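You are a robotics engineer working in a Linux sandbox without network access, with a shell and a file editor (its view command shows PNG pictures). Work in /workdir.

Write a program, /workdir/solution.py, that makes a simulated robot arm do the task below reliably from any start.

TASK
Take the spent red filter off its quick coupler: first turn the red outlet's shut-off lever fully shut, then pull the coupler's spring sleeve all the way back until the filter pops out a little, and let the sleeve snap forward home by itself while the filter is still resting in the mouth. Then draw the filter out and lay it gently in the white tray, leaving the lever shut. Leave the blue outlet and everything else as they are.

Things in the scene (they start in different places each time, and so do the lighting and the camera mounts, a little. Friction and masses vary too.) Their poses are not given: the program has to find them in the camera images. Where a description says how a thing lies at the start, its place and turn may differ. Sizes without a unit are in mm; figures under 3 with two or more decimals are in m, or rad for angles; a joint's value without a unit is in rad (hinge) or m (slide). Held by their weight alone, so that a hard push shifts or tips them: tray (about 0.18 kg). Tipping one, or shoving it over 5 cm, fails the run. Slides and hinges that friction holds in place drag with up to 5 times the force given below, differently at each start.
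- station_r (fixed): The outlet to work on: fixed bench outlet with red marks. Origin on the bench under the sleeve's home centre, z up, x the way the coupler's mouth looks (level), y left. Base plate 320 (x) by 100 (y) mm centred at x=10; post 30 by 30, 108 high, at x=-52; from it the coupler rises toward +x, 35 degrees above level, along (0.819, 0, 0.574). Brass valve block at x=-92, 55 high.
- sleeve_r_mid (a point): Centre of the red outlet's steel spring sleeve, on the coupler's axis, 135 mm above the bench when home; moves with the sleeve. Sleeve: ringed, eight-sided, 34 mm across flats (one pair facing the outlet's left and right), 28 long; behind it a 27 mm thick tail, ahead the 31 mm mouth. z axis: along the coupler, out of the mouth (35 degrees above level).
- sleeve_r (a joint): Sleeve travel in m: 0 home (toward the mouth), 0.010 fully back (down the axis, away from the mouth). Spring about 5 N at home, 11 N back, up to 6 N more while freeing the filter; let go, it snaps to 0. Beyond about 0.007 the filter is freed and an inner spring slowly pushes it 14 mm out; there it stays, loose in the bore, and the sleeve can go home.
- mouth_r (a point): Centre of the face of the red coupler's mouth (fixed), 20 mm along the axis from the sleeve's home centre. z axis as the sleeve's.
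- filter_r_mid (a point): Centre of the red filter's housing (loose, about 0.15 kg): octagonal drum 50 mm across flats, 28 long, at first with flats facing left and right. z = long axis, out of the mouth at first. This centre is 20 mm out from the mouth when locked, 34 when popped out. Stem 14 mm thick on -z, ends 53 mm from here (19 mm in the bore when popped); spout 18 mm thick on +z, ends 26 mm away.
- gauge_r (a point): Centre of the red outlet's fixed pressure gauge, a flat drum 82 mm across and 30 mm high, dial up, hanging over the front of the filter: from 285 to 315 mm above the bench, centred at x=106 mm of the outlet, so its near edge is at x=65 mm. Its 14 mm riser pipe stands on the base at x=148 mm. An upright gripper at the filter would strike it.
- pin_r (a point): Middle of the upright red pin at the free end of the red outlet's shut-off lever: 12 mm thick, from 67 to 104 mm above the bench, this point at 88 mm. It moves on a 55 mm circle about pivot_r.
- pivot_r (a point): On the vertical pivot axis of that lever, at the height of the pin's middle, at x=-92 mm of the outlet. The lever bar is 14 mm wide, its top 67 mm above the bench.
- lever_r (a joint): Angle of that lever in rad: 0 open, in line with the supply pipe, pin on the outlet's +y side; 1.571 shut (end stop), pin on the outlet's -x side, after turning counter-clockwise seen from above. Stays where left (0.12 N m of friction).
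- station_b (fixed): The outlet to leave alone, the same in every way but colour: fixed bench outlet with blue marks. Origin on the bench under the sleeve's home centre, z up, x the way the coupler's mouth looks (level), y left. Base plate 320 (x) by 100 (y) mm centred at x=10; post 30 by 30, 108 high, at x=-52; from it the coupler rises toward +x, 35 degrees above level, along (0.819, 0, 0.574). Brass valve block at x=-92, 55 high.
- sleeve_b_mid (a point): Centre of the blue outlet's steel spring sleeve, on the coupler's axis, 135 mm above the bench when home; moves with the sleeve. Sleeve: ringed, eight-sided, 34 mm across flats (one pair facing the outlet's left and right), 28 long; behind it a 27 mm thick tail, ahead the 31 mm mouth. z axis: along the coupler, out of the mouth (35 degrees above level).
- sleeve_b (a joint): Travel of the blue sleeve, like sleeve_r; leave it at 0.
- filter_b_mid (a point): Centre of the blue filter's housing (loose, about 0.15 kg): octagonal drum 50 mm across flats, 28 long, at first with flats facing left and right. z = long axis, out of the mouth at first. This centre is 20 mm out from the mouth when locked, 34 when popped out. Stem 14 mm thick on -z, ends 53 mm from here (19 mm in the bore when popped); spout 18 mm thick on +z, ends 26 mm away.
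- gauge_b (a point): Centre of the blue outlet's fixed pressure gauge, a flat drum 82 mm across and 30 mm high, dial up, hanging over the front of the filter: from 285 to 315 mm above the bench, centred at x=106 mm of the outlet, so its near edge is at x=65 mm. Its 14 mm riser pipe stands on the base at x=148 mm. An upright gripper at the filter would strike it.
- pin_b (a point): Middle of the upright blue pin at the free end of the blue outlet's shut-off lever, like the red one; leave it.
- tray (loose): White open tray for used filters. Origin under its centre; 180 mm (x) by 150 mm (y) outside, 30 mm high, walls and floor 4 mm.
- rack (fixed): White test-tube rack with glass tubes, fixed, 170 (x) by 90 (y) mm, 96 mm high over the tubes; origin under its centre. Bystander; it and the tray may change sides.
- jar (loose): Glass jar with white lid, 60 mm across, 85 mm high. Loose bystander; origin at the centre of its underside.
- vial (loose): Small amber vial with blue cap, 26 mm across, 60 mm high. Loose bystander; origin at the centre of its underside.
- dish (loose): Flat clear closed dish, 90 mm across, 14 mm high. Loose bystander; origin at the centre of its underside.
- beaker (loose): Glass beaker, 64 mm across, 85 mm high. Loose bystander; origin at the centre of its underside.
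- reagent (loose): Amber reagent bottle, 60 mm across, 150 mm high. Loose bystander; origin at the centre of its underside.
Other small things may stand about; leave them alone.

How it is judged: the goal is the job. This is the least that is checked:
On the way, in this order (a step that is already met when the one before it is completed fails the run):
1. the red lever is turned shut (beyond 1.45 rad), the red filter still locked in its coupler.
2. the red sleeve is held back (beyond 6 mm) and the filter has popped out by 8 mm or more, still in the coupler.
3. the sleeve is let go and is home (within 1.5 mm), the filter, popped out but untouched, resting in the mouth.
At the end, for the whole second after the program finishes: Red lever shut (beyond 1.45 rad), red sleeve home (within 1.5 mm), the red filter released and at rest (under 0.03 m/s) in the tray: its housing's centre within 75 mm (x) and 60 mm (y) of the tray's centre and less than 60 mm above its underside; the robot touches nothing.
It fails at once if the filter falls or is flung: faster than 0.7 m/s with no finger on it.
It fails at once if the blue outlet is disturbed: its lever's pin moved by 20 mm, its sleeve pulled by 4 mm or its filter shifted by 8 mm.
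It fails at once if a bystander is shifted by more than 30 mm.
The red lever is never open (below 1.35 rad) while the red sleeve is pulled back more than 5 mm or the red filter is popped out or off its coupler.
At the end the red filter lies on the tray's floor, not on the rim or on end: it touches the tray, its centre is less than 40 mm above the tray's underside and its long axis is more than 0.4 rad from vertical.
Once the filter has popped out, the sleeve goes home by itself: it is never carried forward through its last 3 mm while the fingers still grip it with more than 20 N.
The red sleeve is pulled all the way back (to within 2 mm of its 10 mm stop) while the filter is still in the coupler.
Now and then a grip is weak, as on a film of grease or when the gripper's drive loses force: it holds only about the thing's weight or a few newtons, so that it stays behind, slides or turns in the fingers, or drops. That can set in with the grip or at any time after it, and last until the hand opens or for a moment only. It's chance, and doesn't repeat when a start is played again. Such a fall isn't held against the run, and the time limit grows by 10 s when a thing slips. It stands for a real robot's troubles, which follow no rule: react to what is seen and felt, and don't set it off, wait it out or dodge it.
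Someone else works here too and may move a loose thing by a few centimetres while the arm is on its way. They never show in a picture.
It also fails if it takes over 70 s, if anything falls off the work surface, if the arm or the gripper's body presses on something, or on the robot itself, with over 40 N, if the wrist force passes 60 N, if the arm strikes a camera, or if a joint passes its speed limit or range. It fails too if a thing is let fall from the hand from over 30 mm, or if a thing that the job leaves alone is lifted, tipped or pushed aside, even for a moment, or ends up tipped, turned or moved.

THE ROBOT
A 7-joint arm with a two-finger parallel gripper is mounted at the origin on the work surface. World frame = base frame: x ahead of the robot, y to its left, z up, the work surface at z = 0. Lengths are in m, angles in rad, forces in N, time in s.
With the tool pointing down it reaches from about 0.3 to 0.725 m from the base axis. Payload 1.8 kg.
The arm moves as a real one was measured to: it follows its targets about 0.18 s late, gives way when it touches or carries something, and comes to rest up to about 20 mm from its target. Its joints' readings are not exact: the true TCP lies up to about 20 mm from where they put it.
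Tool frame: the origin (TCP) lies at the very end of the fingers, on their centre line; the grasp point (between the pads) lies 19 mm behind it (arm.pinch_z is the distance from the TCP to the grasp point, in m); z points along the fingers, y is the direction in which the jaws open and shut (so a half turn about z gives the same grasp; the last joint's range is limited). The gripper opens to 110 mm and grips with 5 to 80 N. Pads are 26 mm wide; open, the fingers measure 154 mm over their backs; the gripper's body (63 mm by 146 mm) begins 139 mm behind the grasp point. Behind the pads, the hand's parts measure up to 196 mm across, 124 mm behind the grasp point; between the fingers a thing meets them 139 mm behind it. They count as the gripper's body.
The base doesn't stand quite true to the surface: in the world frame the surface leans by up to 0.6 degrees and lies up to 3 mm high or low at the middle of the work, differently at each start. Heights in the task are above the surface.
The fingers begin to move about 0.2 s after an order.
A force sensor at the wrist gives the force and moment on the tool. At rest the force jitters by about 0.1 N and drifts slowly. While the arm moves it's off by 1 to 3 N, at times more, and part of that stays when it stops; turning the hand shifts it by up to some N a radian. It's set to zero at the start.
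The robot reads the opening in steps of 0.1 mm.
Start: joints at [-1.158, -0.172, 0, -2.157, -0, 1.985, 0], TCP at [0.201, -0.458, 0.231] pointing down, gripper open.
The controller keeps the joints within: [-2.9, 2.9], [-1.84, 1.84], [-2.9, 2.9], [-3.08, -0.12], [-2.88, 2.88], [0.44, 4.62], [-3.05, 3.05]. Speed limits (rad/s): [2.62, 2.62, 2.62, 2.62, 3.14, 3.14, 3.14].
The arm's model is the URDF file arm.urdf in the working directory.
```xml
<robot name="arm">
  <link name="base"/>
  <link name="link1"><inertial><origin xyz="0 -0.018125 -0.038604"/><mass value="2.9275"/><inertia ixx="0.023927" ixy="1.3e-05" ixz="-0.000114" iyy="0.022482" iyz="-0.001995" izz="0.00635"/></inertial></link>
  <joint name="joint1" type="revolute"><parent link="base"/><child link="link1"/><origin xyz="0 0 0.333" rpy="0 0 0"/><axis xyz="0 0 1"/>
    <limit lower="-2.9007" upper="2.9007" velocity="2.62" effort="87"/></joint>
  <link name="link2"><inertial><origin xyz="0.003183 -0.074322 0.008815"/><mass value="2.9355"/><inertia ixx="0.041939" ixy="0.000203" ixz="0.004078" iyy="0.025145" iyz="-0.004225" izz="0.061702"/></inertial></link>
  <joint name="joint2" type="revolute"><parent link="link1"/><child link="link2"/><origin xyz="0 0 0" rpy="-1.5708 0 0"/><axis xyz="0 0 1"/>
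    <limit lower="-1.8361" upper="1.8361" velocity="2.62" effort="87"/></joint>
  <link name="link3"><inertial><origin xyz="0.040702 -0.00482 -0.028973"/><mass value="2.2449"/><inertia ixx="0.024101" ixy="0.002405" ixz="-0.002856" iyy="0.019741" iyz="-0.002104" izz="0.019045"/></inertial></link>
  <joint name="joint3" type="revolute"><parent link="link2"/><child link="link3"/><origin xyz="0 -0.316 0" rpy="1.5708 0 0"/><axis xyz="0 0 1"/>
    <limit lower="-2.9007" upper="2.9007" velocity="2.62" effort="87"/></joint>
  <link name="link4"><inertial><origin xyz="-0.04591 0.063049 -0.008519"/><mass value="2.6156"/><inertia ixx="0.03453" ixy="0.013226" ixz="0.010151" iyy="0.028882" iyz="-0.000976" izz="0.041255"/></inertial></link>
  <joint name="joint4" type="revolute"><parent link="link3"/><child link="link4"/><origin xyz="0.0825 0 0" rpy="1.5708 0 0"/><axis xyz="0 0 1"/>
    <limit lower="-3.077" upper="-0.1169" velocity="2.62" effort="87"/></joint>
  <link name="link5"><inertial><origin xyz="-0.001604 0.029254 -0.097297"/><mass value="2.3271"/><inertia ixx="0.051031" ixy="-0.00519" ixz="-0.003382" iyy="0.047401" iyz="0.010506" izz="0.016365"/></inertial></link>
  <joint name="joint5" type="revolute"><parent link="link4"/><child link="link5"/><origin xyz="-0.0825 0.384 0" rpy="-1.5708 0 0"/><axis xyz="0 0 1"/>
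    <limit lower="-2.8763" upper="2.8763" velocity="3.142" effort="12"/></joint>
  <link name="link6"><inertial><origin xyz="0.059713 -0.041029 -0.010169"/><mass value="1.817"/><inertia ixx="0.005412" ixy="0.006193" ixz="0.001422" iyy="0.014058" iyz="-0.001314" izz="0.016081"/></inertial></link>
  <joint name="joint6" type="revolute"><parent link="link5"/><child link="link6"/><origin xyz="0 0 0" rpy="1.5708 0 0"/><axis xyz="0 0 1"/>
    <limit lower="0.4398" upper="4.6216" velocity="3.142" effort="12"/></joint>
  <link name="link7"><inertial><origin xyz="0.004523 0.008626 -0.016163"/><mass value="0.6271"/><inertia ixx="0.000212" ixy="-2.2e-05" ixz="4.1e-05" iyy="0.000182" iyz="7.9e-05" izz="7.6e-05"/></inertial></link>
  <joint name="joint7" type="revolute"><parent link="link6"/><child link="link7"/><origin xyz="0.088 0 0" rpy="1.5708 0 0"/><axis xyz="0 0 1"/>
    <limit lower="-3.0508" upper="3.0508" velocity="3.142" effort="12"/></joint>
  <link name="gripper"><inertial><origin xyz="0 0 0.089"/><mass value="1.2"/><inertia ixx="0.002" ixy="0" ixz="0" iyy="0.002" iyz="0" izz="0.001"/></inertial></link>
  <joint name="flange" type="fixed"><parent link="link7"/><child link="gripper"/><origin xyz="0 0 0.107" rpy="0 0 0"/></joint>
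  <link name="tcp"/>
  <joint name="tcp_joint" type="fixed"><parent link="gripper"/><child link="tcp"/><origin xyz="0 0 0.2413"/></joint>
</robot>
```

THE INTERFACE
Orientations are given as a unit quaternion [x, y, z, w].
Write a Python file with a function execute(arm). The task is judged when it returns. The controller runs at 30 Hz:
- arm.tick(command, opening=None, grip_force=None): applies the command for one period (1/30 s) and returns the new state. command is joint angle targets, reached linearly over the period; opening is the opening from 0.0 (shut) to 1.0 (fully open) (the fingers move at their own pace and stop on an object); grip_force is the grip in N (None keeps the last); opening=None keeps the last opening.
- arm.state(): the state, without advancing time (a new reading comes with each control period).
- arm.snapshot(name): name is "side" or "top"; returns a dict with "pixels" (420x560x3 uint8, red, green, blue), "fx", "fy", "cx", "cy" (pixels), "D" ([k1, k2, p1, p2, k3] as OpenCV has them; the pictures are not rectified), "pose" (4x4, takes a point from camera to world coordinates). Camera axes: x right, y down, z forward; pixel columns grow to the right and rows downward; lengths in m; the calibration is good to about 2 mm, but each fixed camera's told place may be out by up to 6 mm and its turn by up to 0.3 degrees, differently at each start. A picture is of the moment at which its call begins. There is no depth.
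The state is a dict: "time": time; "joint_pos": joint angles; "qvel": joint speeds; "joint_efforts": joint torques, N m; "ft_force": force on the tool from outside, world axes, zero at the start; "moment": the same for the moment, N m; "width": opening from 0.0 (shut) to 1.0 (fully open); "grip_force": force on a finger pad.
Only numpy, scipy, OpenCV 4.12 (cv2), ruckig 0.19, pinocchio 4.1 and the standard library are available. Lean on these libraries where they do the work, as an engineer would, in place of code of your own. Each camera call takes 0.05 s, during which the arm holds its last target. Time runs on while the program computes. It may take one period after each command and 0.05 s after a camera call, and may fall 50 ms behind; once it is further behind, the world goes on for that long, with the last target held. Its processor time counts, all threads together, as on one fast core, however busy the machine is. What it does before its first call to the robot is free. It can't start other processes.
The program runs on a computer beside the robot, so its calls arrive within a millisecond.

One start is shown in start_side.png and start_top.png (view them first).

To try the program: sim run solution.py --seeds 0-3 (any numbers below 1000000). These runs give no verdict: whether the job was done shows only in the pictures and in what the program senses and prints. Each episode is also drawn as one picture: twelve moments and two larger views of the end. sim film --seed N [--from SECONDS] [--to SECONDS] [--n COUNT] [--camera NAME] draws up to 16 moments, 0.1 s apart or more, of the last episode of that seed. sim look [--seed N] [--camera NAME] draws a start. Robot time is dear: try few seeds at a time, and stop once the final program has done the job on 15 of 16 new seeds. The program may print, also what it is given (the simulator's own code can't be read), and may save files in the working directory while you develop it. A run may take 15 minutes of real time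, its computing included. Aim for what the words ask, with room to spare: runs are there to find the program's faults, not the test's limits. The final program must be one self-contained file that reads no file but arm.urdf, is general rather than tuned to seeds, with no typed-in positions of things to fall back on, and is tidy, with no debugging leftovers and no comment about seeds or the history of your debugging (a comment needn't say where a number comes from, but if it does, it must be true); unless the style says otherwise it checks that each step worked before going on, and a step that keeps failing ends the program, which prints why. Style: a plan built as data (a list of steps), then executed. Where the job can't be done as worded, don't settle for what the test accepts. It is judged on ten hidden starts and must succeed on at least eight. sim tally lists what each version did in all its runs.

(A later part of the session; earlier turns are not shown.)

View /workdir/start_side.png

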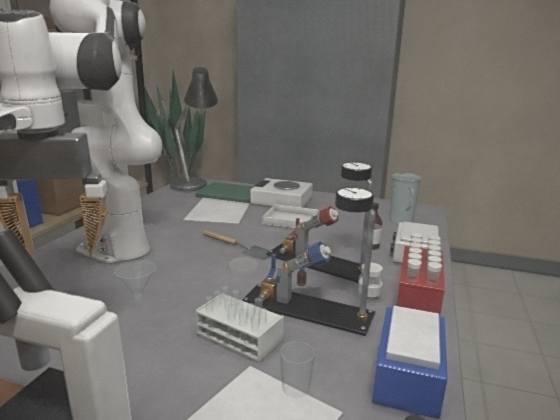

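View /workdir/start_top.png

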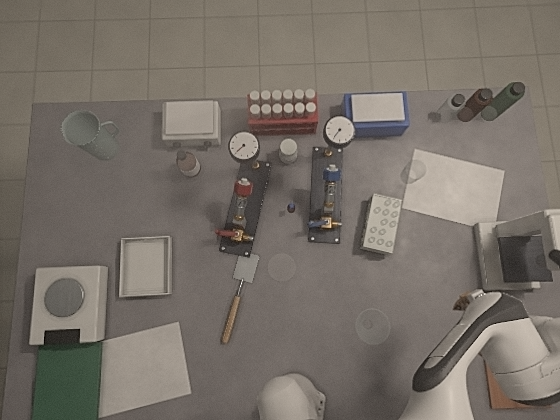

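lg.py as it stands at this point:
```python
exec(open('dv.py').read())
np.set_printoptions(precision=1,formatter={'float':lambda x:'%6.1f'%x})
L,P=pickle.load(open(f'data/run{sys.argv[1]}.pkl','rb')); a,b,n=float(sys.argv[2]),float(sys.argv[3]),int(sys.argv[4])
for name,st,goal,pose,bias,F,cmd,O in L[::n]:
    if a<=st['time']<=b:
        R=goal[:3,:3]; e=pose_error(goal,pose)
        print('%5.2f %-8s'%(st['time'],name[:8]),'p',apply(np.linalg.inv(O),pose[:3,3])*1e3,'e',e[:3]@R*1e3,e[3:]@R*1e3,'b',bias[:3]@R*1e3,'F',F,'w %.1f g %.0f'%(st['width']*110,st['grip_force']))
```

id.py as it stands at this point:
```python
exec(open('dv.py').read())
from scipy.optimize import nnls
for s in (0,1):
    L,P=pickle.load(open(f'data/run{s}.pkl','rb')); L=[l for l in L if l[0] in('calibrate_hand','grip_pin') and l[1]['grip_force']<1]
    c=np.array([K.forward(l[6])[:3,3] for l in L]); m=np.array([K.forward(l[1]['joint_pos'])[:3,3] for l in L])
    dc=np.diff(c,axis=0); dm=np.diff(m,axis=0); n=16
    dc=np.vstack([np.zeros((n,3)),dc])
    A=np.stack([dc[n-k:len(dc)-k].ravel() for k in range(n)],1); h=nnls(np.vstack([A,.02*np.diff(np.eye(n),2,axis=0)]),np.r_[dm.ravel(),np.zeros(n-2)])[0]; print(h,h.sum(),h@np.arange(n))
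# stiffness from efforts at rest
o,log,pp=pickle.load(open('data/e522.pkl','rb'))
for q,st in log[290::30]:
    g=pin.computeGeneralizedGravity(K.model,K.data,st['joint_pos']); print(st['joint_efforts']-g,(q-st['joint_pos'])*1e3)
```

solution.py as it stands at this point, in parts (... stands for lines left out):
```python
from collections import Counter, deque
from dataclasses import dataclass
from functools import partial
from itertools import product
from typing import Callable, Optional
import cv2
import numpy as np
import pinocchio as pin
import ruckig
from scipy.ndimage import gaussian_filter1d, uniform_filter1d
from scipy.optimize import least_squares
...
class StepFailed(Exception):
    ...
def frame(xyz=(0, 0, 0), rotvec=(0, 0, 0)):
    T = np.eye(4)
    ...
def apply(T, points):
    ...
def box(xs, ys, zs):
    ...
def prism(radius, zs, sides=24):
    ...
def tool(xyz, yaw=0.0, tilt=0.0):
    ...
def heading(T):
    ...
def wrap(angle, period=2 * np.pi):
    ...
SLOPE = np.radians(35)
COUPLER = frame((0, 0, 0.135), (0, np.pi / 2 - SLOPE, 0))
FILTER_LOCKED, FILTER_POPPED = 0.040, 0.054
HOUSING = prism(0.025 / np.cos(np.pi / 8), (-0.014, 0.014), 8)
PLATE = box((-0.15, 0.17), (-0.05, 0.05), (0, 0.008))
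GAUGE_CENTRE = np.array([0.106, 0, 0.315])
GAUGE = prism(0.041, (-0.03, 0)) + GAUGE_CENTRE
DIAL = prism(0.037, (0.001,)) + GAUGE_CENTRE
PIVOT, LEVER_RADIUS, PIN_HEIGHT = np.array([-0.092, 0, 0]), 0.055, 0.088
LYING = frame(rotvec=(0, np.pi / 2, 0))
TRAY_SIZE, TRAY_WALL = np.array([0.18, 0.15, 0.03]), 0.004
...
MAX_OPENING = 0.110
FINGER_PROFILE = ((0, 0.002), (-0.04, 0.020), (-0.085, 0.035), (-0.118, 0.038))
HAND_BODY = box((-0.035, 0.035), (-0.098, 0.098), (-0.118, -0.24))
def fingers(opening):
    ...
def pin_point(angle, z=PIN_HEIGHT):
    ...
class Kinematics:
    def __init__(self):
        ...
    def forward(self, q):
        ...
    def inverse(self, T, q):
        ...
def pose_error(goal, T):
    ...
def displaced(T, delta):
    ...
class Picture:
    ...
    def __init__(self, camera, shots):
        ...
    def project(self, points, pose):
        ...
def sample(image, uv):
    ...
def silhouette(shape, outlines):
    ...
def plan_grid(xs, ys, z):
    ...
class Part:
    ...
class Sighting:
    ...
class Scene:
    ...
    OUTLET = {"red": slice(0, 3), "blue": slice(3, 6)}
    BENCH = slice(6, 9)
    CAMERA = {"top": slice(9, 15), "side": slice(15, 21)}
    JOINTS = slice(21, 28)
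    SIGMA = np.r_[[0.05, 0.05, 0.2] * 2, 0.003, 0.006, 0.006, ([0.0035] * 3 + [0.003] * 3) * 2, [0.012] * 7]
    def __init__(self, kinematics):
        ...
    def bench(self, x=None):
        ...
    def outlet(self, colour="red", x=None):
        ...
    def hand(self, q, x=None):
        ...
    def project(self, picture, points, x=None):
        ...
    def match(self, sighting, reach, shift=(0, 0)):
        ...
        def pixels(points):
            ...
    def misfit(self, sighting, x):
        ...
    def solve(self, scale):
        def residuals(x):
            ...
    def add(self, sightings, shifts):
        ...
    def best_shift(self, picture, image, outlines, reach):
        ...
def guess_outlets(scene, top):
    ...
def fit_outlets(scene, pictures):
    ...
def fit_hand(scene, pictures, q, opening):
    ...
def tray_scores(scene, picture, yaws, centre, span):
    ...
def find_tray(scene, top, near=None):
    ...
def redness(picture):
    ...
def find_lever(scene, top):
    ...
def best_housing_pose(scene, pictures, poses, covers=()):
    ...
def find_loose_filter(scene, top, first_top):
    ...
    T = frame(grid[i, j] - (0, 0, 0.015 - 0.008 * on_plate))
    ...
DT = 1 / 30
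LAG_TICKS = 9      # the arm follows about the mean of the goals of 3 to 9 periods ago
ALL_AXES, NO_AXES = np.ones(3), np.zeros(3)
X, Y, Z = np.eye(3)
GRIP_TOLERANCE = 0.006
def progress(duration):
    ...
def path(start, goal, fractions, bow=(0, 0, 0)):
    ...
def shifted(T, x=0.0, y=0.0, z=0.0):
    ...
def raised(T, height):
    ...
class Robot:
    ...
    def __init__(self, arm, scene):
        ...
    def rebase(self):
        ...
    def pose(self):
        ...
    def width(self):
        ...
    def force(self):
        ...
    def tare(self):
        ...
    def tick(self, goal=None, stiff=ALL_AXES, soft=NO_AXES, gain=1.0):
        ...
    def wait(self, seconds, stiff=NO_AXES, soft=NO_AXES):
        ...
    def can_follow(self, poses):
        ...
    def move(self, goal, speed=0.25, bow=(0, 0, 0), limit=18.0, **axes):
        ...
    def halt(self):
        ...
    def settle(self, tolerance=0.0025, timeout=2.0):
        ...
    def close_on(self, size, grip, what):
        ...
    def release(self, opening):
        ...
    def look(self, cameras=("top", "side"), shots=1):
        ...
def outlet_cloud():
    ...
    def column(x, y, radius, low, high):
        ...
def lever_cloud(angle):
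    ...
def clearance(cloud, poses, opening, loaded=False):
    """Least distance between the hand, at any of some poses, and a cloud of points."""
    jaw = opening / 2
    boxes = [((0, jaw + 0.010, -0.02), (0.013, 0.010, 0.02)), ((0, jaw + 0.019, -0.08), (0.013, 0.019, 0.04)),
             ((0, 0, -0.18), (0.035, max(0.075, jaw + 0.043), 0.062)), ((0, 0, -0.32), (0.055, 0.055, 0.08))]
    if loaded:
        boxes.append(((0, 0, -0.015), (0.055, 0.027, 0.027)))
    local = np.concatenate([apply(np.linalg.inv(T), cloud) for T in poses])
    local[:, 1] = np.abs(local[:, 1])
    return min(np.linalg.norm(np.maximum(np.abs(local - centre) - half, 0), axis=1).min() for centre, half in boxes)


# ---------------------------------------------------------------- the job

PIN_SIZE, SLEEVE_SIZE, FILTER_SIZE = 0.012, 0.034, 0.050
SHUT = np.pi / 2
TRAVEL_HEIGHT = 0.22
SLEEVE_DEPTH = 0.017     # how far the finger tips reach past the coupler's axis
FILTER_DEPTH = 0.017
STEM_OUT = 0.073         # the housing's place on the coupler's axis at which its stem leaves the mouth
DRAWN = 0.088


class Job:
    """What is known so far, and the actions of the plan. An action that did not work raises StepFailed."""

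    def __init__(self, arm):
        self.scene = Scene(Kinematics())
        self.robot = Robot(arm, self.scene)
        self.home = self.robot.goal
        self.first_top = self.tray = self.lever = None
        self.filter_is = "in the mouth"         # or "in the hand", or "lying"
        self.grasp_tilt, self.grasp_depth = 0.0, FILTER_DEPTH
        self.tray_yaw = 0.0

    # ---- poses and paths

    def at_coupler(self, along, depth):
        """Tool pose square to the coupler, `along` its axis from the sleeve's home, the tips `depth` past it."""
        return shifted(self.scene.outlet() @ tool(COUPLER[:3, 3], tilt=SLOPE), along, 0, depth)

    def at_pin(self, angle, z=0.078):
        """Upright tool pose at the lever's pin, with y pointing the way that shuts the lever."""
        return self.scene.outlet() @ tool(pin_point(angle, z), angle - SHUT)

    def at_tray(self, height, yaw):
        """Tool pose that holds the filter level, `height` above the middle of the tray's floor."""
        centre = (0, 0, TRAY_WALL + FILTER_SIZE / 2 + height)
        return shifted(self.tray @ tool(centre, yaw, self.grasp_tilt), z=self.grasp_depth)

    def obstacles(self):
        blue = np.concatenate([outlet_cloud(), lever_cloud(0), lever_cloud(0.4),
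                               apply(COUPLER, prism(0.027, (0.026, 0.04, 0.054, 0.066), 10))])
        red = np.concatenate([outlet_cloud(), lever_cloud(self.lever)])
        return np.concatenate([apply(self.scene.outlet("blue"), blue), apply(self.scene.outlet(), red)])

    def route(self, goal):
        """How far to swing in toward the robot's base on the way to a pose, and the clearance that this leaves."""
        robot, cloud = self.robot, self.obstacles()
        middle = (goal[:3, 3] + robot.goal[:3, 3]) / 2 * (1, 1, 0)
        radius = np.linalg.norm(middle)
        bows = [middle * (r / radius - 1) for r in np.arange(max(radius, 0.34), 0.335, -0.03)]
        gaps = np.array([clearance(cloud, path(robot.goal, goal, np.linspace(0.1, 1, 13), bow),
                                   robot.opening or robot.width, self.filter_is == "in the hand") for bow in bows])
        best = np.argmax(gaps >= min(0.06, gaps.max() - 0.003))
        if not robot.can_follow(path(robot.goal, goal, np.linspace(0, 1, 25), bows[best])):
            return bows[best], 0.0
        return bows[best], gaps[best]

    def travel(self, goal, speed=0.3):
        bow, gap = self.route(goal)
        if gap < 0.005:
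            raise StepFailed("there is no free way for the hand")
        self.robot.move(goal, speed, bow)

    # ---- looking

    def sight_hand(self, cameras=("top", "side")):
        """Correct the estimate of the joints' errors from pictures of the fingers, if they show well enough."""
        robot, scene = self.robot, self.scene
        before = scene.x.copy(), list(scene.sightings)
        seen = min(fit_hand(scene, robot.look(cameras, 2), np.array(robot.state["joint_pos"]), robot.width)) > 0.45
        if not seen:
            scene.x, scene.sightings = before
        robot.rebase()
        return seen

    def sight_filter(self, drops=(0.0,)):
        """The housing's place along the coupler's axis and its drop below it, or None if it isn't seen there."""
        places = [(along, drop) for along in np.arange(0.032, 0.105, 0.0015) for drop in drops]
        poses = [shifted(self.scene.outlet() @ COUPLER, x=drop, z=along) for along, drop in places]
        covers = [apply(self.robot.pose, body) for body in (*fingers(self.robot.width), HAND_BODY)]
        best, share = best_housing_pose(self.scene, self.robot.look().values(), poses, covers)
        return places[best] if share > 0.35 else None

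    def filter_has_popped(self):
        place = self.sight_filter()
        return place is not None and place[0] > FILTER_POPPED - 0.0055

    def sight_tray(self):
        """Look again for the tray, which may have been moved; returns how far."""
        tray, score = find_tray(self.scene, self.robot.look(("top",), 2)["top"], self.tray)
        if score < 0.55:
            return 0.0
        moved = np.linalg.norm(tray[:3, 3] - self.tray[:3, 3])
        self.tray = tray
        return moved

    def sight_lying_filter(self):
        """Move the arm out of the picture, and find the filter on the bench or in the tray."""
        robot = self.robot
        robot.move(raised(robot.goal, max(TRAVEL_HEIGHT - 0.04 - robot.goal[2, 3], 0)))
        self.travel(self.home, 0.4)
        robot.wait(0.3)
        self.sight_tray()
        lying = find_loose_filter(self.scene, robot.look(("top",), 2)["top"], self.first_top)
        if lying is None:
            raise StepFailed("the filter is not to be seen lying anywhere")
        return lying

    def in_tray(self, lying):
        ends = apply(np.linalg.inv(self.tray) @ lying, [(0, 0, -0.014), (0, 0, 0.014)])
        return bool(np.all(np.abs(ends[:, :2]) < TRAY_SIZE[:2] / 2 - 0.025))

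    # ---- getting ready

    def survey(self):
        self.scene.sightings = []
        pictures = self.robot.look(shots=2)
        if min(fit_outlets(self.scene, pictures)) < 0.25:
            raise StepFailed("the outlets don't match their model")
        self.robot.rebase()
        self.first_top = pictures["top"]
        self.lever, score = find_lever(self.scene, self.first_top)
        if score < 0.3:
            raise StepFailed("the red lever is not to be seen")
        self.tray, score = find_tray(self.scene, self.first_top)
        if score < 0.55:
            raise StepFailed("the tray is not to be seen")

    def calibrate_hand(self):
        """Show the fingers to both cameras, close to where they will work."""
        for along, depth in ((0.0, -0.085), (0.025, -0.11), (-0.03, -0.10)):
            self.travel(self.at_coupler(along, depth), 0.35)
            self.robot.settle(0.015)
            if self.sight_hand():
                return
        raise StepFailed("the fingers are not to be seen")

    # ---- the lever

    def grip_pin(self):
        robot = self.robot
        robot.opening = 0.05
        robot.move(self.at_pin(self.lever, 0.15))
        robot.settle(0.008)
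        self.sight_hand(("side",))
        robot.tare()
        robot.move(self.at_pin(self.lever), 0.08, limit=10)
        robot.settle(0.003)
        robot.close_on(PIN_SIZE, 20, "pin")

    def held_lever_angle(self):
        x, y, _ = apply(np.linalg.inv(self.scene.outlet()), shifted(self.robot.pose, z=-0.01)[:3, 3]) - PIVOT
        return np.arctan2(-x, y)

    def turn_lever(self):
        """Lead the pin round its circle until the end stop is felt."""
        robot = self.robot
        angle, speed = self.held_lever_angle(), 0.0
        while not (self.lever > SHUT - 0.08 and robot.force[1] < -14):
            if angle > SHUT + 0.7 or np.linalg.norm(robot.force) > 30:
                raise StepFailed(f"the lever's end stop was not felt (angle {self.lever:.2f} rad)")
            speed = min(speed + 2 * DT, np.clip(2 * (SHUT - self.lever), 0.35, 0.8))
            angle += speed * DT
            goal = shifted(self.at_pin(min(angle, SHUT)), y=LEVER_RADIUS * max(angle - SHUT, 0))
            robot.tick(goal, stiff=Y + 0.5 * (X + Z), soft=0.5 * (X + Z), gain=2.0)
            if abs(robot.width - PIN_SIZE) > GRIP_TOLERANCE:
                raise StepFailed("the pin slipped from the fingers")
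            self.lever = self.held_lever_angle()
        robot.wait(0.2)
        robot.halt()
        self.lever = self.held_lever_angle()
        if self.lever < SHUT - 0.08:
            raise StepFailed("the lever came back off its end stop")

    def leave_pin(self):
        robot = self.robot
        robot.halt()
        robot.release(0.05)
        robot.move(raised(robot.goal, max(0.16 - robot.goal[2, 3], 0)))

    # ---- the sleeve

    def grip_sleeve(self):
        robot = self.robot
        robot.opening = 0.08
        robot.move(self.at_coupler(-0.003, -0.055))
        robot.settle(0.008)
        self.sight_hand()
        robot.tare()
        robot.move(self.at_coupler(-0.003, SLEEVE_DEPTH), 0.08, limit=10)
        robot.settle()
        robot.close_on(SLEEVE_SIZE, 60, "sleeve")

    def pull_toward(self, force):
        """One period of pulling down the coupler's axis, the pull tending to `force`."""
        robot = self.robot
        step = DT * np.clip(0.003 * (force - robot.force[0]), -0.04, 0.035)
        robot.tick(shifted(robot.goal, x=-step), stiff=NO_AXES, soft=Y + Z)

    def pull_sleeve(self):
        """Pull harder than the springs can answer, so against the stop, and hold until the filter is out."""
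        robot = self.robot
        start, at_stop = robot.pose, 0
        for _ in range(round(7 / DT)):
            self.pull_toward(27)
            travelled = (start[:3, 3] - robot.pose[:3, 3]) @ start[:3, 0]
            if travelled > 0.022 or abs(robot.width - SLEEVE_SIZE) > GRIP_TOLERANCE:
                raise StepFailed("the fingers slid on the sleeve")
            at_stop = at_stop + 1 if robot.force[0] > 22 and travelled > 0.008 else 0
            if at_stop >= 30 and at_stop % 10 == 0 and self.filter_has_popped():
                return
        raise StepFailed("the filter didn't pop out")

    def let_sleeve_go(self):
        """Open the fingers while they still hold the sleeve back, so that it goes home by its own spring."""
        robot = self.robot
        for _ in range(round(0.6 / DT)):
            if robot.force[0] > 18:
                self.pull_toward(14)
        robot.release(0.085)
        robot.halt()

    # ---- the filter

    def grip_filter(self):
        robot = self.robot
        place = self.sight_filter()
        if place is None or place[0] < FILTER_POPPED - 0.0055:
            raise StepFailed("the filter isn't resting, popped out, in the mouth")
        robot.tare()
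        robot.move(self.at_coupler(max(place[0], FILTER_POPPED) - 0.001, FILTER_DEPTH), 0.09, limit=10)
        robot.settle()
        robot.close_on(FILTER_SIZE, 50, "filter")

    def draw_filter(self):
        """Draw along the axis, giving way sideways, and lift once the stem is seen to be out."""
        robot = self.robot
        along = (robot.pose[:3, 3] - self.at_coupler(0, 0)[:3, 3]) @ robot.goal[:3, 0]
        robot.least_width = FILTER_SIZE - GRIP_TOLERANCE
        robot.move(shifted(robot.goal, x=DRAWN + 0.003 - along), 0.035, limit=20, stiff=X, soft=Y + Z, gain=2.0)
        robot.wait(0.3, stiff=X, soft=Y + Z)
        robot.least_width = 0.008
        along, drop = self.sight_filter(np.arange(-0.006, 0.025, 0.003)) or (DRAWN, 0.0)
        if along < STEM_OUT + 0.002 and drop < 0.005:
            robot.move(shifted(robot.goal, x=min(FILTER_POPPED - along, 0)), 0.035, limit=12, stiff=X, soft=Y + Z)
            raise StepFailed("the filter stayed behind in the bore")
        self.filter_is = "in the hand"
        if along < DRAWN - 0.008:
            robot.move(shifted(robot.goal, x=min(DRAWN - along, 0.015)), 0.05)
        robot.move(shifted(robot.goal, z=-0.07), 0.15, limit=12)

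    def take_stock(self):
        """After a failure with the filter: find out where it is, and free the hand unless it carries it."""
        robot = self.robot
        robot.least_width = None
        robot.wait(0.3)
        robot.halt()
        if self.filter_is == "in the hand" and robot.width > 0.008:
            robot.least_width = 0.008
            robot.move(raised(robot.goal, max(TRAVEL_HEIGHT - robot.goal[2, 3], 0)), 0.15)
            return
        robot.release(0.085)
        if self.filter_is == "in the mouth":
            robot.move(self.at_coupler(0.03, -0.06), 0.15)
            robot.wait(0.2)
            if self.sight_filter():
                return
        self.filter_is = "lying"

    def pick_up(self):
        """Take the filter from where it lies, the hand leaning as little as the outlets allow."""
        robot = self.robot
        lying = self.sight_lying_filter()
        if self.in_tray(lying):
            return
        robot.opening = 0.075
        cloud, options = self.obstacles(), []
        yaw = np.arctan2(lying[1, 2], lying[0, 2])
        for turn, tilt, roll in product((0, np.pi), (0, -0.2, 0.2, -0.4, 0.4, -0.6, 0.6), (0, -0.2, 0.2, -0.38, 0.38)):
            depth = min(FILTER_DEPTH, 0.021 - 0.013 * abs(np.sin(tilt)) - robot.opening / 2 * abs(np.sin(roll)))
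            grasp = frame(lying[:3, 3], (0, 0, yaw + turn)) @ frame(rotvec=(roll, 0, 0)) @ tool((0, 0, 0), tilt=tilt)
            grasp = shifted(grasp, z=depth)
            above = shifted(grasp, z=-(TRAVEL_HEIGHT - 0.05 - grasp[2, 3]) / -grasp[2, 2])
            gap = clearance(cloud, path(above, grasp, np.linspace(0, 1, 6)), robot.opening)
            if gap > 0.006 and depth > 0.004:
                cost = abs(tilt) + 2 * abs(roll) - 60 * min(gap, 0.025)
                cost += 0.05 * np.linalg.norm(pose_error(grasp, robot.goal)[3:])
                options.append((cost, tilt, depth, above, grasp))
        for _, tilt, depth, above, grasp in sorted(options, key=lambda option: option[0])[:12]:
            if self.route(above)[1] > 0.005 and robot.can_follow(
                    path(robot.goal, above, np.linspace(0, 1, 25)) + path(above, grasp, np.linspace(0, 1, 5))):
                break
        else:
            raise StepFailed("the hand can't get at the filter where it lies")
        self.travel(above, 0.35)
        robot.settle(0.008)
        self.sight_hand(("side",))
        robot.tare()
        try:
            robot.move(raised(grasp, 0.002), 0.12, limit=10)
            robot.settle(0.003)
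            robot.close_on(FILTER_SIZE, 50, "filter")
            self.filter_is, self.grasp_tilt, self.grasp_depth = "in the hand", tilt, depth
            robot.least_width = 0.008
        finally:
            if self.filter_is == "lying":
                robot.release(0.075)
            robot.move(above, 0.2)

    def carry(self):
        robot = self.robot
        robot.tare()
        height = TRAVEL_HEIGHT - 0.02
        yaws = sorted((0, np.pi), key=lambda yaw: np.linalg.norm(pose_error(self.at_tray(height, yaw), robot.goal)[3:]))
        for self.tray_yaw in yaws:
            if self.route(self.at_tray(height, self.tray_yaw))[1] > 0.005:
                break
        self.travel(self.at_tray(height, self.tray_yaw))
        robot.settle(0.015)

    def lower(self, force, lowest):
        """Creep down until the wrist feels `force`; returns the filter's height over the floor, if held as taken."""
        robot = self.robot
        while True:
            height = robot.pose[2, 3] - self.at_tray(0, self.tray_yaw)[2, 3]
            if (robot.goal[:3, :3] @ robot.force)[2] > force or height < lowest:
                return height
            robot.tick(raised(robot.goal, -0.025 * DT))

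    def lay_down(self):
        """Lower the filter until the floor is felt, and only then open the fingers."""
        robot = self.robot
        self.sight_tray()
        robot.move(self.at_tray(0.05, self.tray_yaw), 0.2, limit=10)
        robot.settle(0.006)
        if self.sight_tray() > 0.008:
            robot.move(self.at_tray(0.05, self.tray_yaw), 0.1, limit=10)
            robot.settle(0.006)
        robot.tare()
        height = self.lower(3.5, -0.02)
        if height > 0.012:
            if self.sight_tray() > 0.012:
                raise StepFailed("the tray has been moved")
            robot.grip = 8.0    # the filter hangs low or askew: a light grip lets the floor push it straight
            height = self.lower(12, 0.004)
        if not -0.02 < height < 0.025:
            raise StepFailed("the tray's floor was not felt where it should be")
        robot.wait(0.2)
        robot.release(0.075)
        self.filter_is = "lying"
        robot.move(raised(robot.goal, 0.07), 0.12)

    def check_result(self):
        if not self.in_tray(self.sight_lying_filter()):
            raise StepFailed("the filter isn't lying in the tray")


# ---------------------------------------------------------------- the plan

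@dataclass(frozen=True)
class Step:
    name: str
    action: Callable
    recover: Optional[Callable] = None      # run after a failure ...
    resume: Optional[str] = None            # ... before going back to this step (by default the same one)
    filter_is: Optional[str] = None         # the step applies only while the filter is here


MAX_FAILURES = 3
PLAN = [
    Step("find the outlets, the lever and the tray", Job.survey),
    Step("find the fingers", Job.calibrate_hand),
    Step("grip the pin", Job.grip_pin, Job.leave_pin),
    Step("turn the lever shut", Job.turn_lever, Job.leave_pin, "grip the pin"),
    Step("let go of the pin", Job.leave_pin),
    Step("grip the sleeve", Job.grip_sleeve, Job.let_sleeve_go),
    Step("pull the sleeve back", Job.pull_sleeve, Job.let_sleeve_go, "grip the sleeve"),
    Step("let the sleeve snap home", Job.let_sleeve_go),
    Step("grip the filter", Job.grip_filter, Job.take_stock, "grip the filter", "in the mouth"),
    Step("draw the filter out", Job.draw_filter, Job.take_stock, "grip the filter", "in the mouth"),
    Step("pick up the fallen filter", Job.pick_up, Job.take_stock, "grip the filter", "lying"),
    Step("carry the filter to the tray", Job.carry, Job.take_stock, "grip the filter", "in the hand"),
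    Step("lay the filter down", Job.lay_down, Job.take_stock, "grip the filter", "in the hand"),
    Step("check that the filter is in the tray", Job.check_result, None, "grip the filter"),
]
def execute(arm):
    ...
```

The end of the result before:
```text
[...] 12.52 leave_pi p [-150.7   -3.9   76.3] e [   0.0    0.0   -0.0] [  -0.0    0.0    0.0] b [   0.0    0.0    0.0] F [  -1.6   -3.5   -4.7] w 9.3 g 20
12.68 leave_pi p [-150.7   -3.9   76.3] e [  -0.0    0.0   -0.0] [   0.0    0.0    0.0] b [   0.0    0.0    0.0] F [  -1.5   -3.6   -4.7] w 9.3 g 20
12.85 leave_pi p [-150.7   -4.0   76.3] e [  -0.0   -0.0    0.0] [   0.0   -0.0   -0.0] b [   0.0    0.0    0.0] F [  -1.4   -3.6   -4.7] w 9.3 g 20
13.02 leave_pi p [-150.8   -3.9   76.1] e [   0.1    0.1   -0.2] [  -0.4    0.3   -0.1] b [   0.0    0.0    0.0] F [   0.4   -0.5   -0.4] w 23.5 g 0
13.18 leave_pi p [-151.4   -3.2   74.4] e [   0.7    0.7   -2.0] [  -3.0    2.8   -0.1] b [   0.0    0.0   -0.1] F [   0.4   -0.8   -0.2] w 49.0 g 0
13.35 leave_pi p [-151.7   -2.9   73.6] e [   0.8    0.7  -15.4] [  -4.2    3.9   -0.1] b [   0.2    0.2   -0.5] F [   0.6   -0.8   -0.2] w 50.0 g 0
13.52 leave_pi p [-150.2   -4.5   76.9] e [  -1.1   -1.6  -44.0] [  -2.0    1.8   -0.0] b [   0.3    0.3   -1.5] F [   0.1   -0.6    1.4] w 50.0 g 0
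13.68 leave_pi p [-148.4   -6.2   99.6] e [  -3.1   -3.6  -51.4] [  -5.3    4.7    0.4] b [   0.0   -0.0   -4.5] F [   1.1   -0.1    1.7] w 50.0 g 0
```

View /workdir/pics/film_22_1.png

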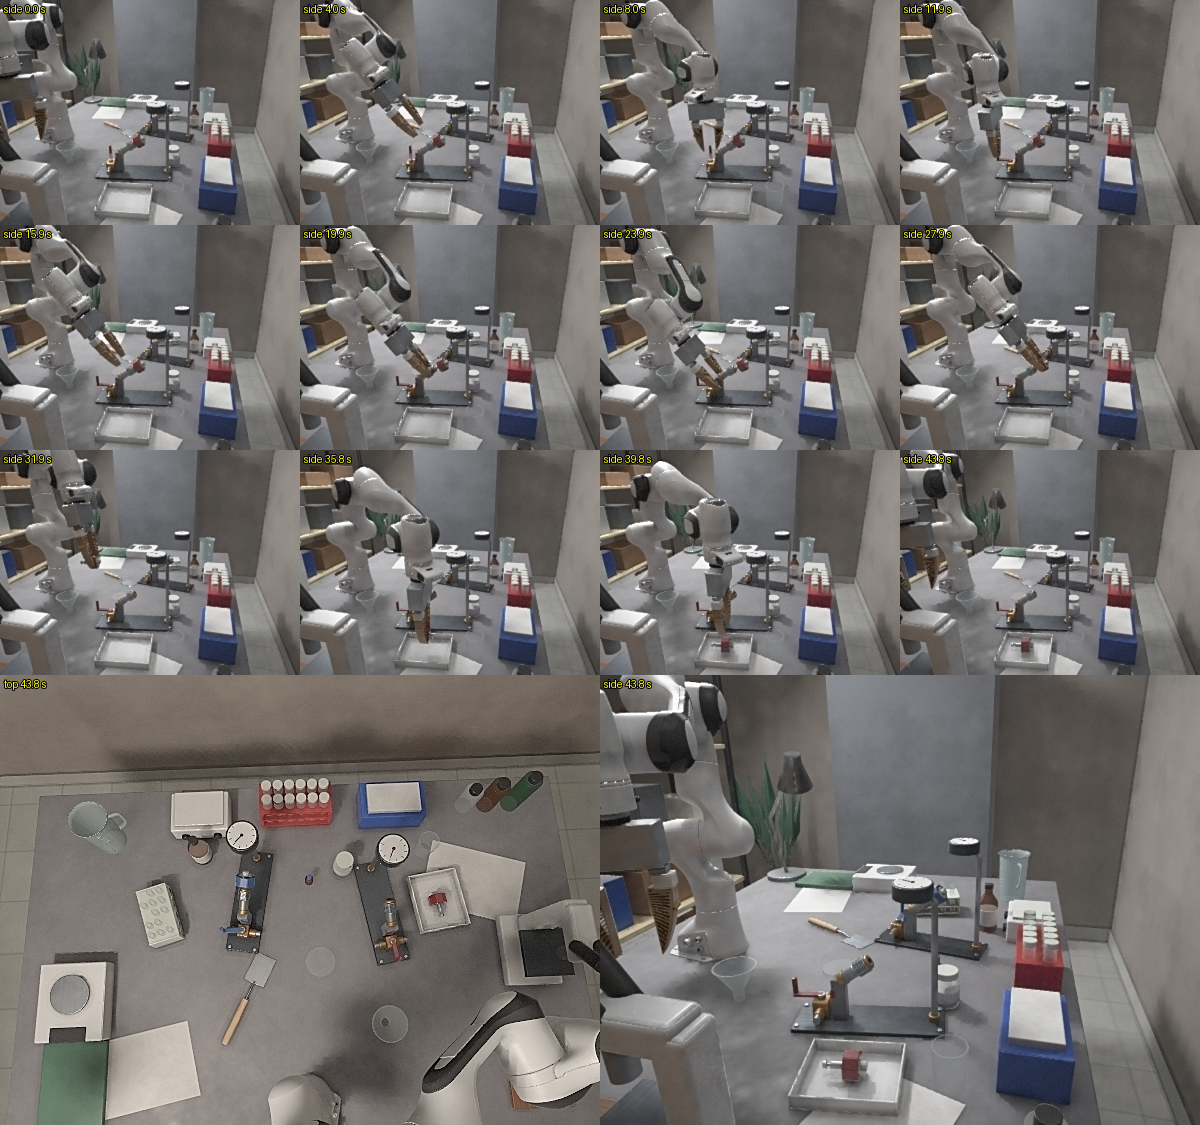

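```bash
cd /workdir; cat > v5.py <<'E'
exec(open('dv.py').read())
rows=[]
for s in sys.argv[1:]:
    L,P=pickle.load(open(f'data/run{s}.pkl','rb')); sc=Scene(K); row=[]
    sel=[[p for p in P if p[0]==n and p[1]==c][i] for n,c,i in(('grip_filter','side',0),('draw_filter','side',0),('draw_filter','top',0),('lay_down','top',0),('lay_down','top',-1))]
    for n,c,st,shot,x in sel:
        sc.x=x; pic=Picture(c,[shot]); T=sc.hand(st['joint_pos']); size,z=(67,6) if n!='lay_down' else (201,2)
        cen=np.round(sc.project(pic,T[:3,3] if n!='grip_filter' else apply(sc.outlet()@COUPLER,(0,0,.03))))
        im=cv2.resize(cv2.getRectSubPix(shot['pixels'],(size,size),tuple(cen))[...,::-1],None,fx=z,fy=z,interpolation=cv2.INTER_CUBIC)
        f=lambda u:(u-cen+size/2)*z-.5
        if n!='lay_down':
          for b in [apply(T,g) for g in fingers(st['width']*.11)]+[apply(sc.outlet()@COUPLER,HOUSING+(0,0,.054 if n=='grip_filter' else .088))]:
            cv2.polylines(im,[cv2.convexHull(np.int32(f(sc.project(pic,b))*16))],True,(0,255,0),1,cv2.LINE_AA,4)
        row.append(im)
    rows.append(np.hstack(row))
cv2.imwrite('o.png',np.vstack(rows))
E
python3 v5.py 0 1;  python3 lg.py 0 27.3 31 5
```

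View /workdir/o.png

```text
27.30 grip_fil p [  53.9   -0.1  153.4] e [  -1.7   -0.1    1.2] [   1.1   -2.9   -2.2] b [   5.0   -0.5   -1.1] F [   0.1   -0.1    0.2] w 85.0 g 0
27.47 grip_fil p [  53.7   -0.4  152.5] e [  -1.0   -0.4    0.5] [   1.9   -1.6   -1.9] b [   5.0   -0.5   -1.1] F [   0.2   -0.2   -0.1] w 70.9 g 0
27.63 grip_fil p [  53.8   -1.2  152.0] e [  -0.8   -1.2    0.1] [   3.1   -0.8   -1.4] b [   5.0   -0.4   -1.1] F [  -0.9    0.3   -1.7] w 49.0 g 8
27.80 grip_fil p [  53.8   -1.2  152.0] e [  -0.8   -1.2    0.1] [   3.1   -0.8   -1.4] b [   5.0   -0.4   -1.1] F [  -0.8    0.7   -1.9] w 47.5 g 50
27.97 grip_fil p [  53.8   -1.2  152.0] e [  -0.8   -1.2    0.1] [   3.1   -0.8   -1.4] b [   5.0   -0.4   -1.1] F [  -1.0    0.9   -2.0] w 47.5 g 50
28.13 grip_fil p [  53.8   -1.2  152.0] e [  -0.8   -1.2    0.1] [   3.1   -0.8   -1.4] b [   5.0   -0.4   -1.1] F [  -0.9    0.8   -2.0] w 47.5 g 50
28.30 draw_fil p [  53.8   -1.2  152.0] e [  -0.7   -1.2    0.1] [   3.1   -0.8   -1.3] b [   4.8   -0.4   -1.2] F [  -0.9    0.7   -1.8] w 47.5 g 50
28.47 draw_fil p [  53.8   -1.2  152.0] e [   1.0   -1.2    0.1] [   3.1   -0.8   -1.3] b [   4.5   -0.4   -1.3] F [  -0.9    0.7   -1.9] w 47.5 g 50
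28.63 draw_fil p [  53.7   -1.2  152.0] e [   5.8   -1.2    0.1] [   3.1   -0.4   -0.1] b [   4.5   -0.4   -1.4] F [  -0.4    0.1   -1.4] w 47.5 g 50
28.80 draw_fil p [  53.8   -1.2  152.1] e [  12.7   -1.2    0.1] [   2.3    3.9   -0.2] b [   5.4   -0.4   -1.4] F [  -1.6   -0.9    0.7] w 47.5 g 50
28.97 draw_fil p [  54.7   -1.3  152.2] e [  19.1   -1.3   -0.3] [   1.0   11.7    0.3] b [   8.2   -0.4   -1.4] F [  -3.0   -0.8    0.4] w 47.5 g 50
29.13 draw_fil p [  62.2   -1.6  156.8] e [  17.5   -1.6   -0.9] [  -0.5   13.2    0.2] b [  12.3   -0.4   -1.3] F [  -1.1   -0.7    2.2] w 47.5 g 50
29.30 draw_fil p [  74.0   -1.9  164.9] e [   9.1   -1.9   -1.0] [  -3.2    9.5   -0.2] b [  14.7   -0.4   -1.1] F [  -0.9    0.2    1.1] w 47.5 g 50
29.47 draw_fil p [  82.8   -1.4  170.7] e [   1.4   -1.4   -1.2] [  -5.9    6.9   -0.5] b [  15.0   -0.4   -1.1] F [  -0.5   -0.1    1.2] w 47.5 g 50
29.63 draw_fil p [  86.5   -0.5  172.5] e [  -2.2   -0.5   -1.9] [  -7.2    6.6   -0.3] b [  14.3   -0.4   -1.1] F [  -1.1   -0.2    1.7] w 47.5 g 50
29.80 draw_fil p [  86.8   -0.4  171.7] e [  -2.0   -0.4   -2.7] [  -6.7    7.9    0.1] b [  13.8   -0.4   -1.0] F [  -1.2   -0.3    1.5] w 47.5 g 50
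30.19 draw_fil p [  86.7   -0.5  171.2] e [  -1.5   -0.5   -3.1] [  -6.3    8.7    0.3] b [  13.6   -0.5   -1.1] F [  -1.0   -0.2    1.5] w 47.5 g 50
30.36 draw_fil p [  86.7   -0.5  171.2] e [  -1.6   -0.5   -9.9] [  -6.4    8.7    0.3] b [  13.3   -0.5   -1.6] F [  -1.1   -0.1    1.5] w 47.5 g 50
30.52 draw_fil p [  86.3    0.2  171.7] e [  -1.5    0.2  -30.4] [  -9.0   12.4   -1.5] b [  13.0   -0.6   -2.4] F [  -1.3    0.2    2.2] w 47.5 g 50
30.69 draw_fil p [  82.6    3.3  182.0] e [  -4.5    3.3  -43.2] [ -11.7   15.8   -1.5] b [  12.6   -0.4   -4.9] F [  -1.3    0.1    2.5] w 47.5 g 50
30.86 draw_fil p [  73.8    6.4  205.8] e [ -10.9    6.4  -35.2] [  -6.2    9.3   -0.6] b [  11.5    0.4   -8.3] F [  -1.0   -0.6    1.8] w 47.5 g 50
```

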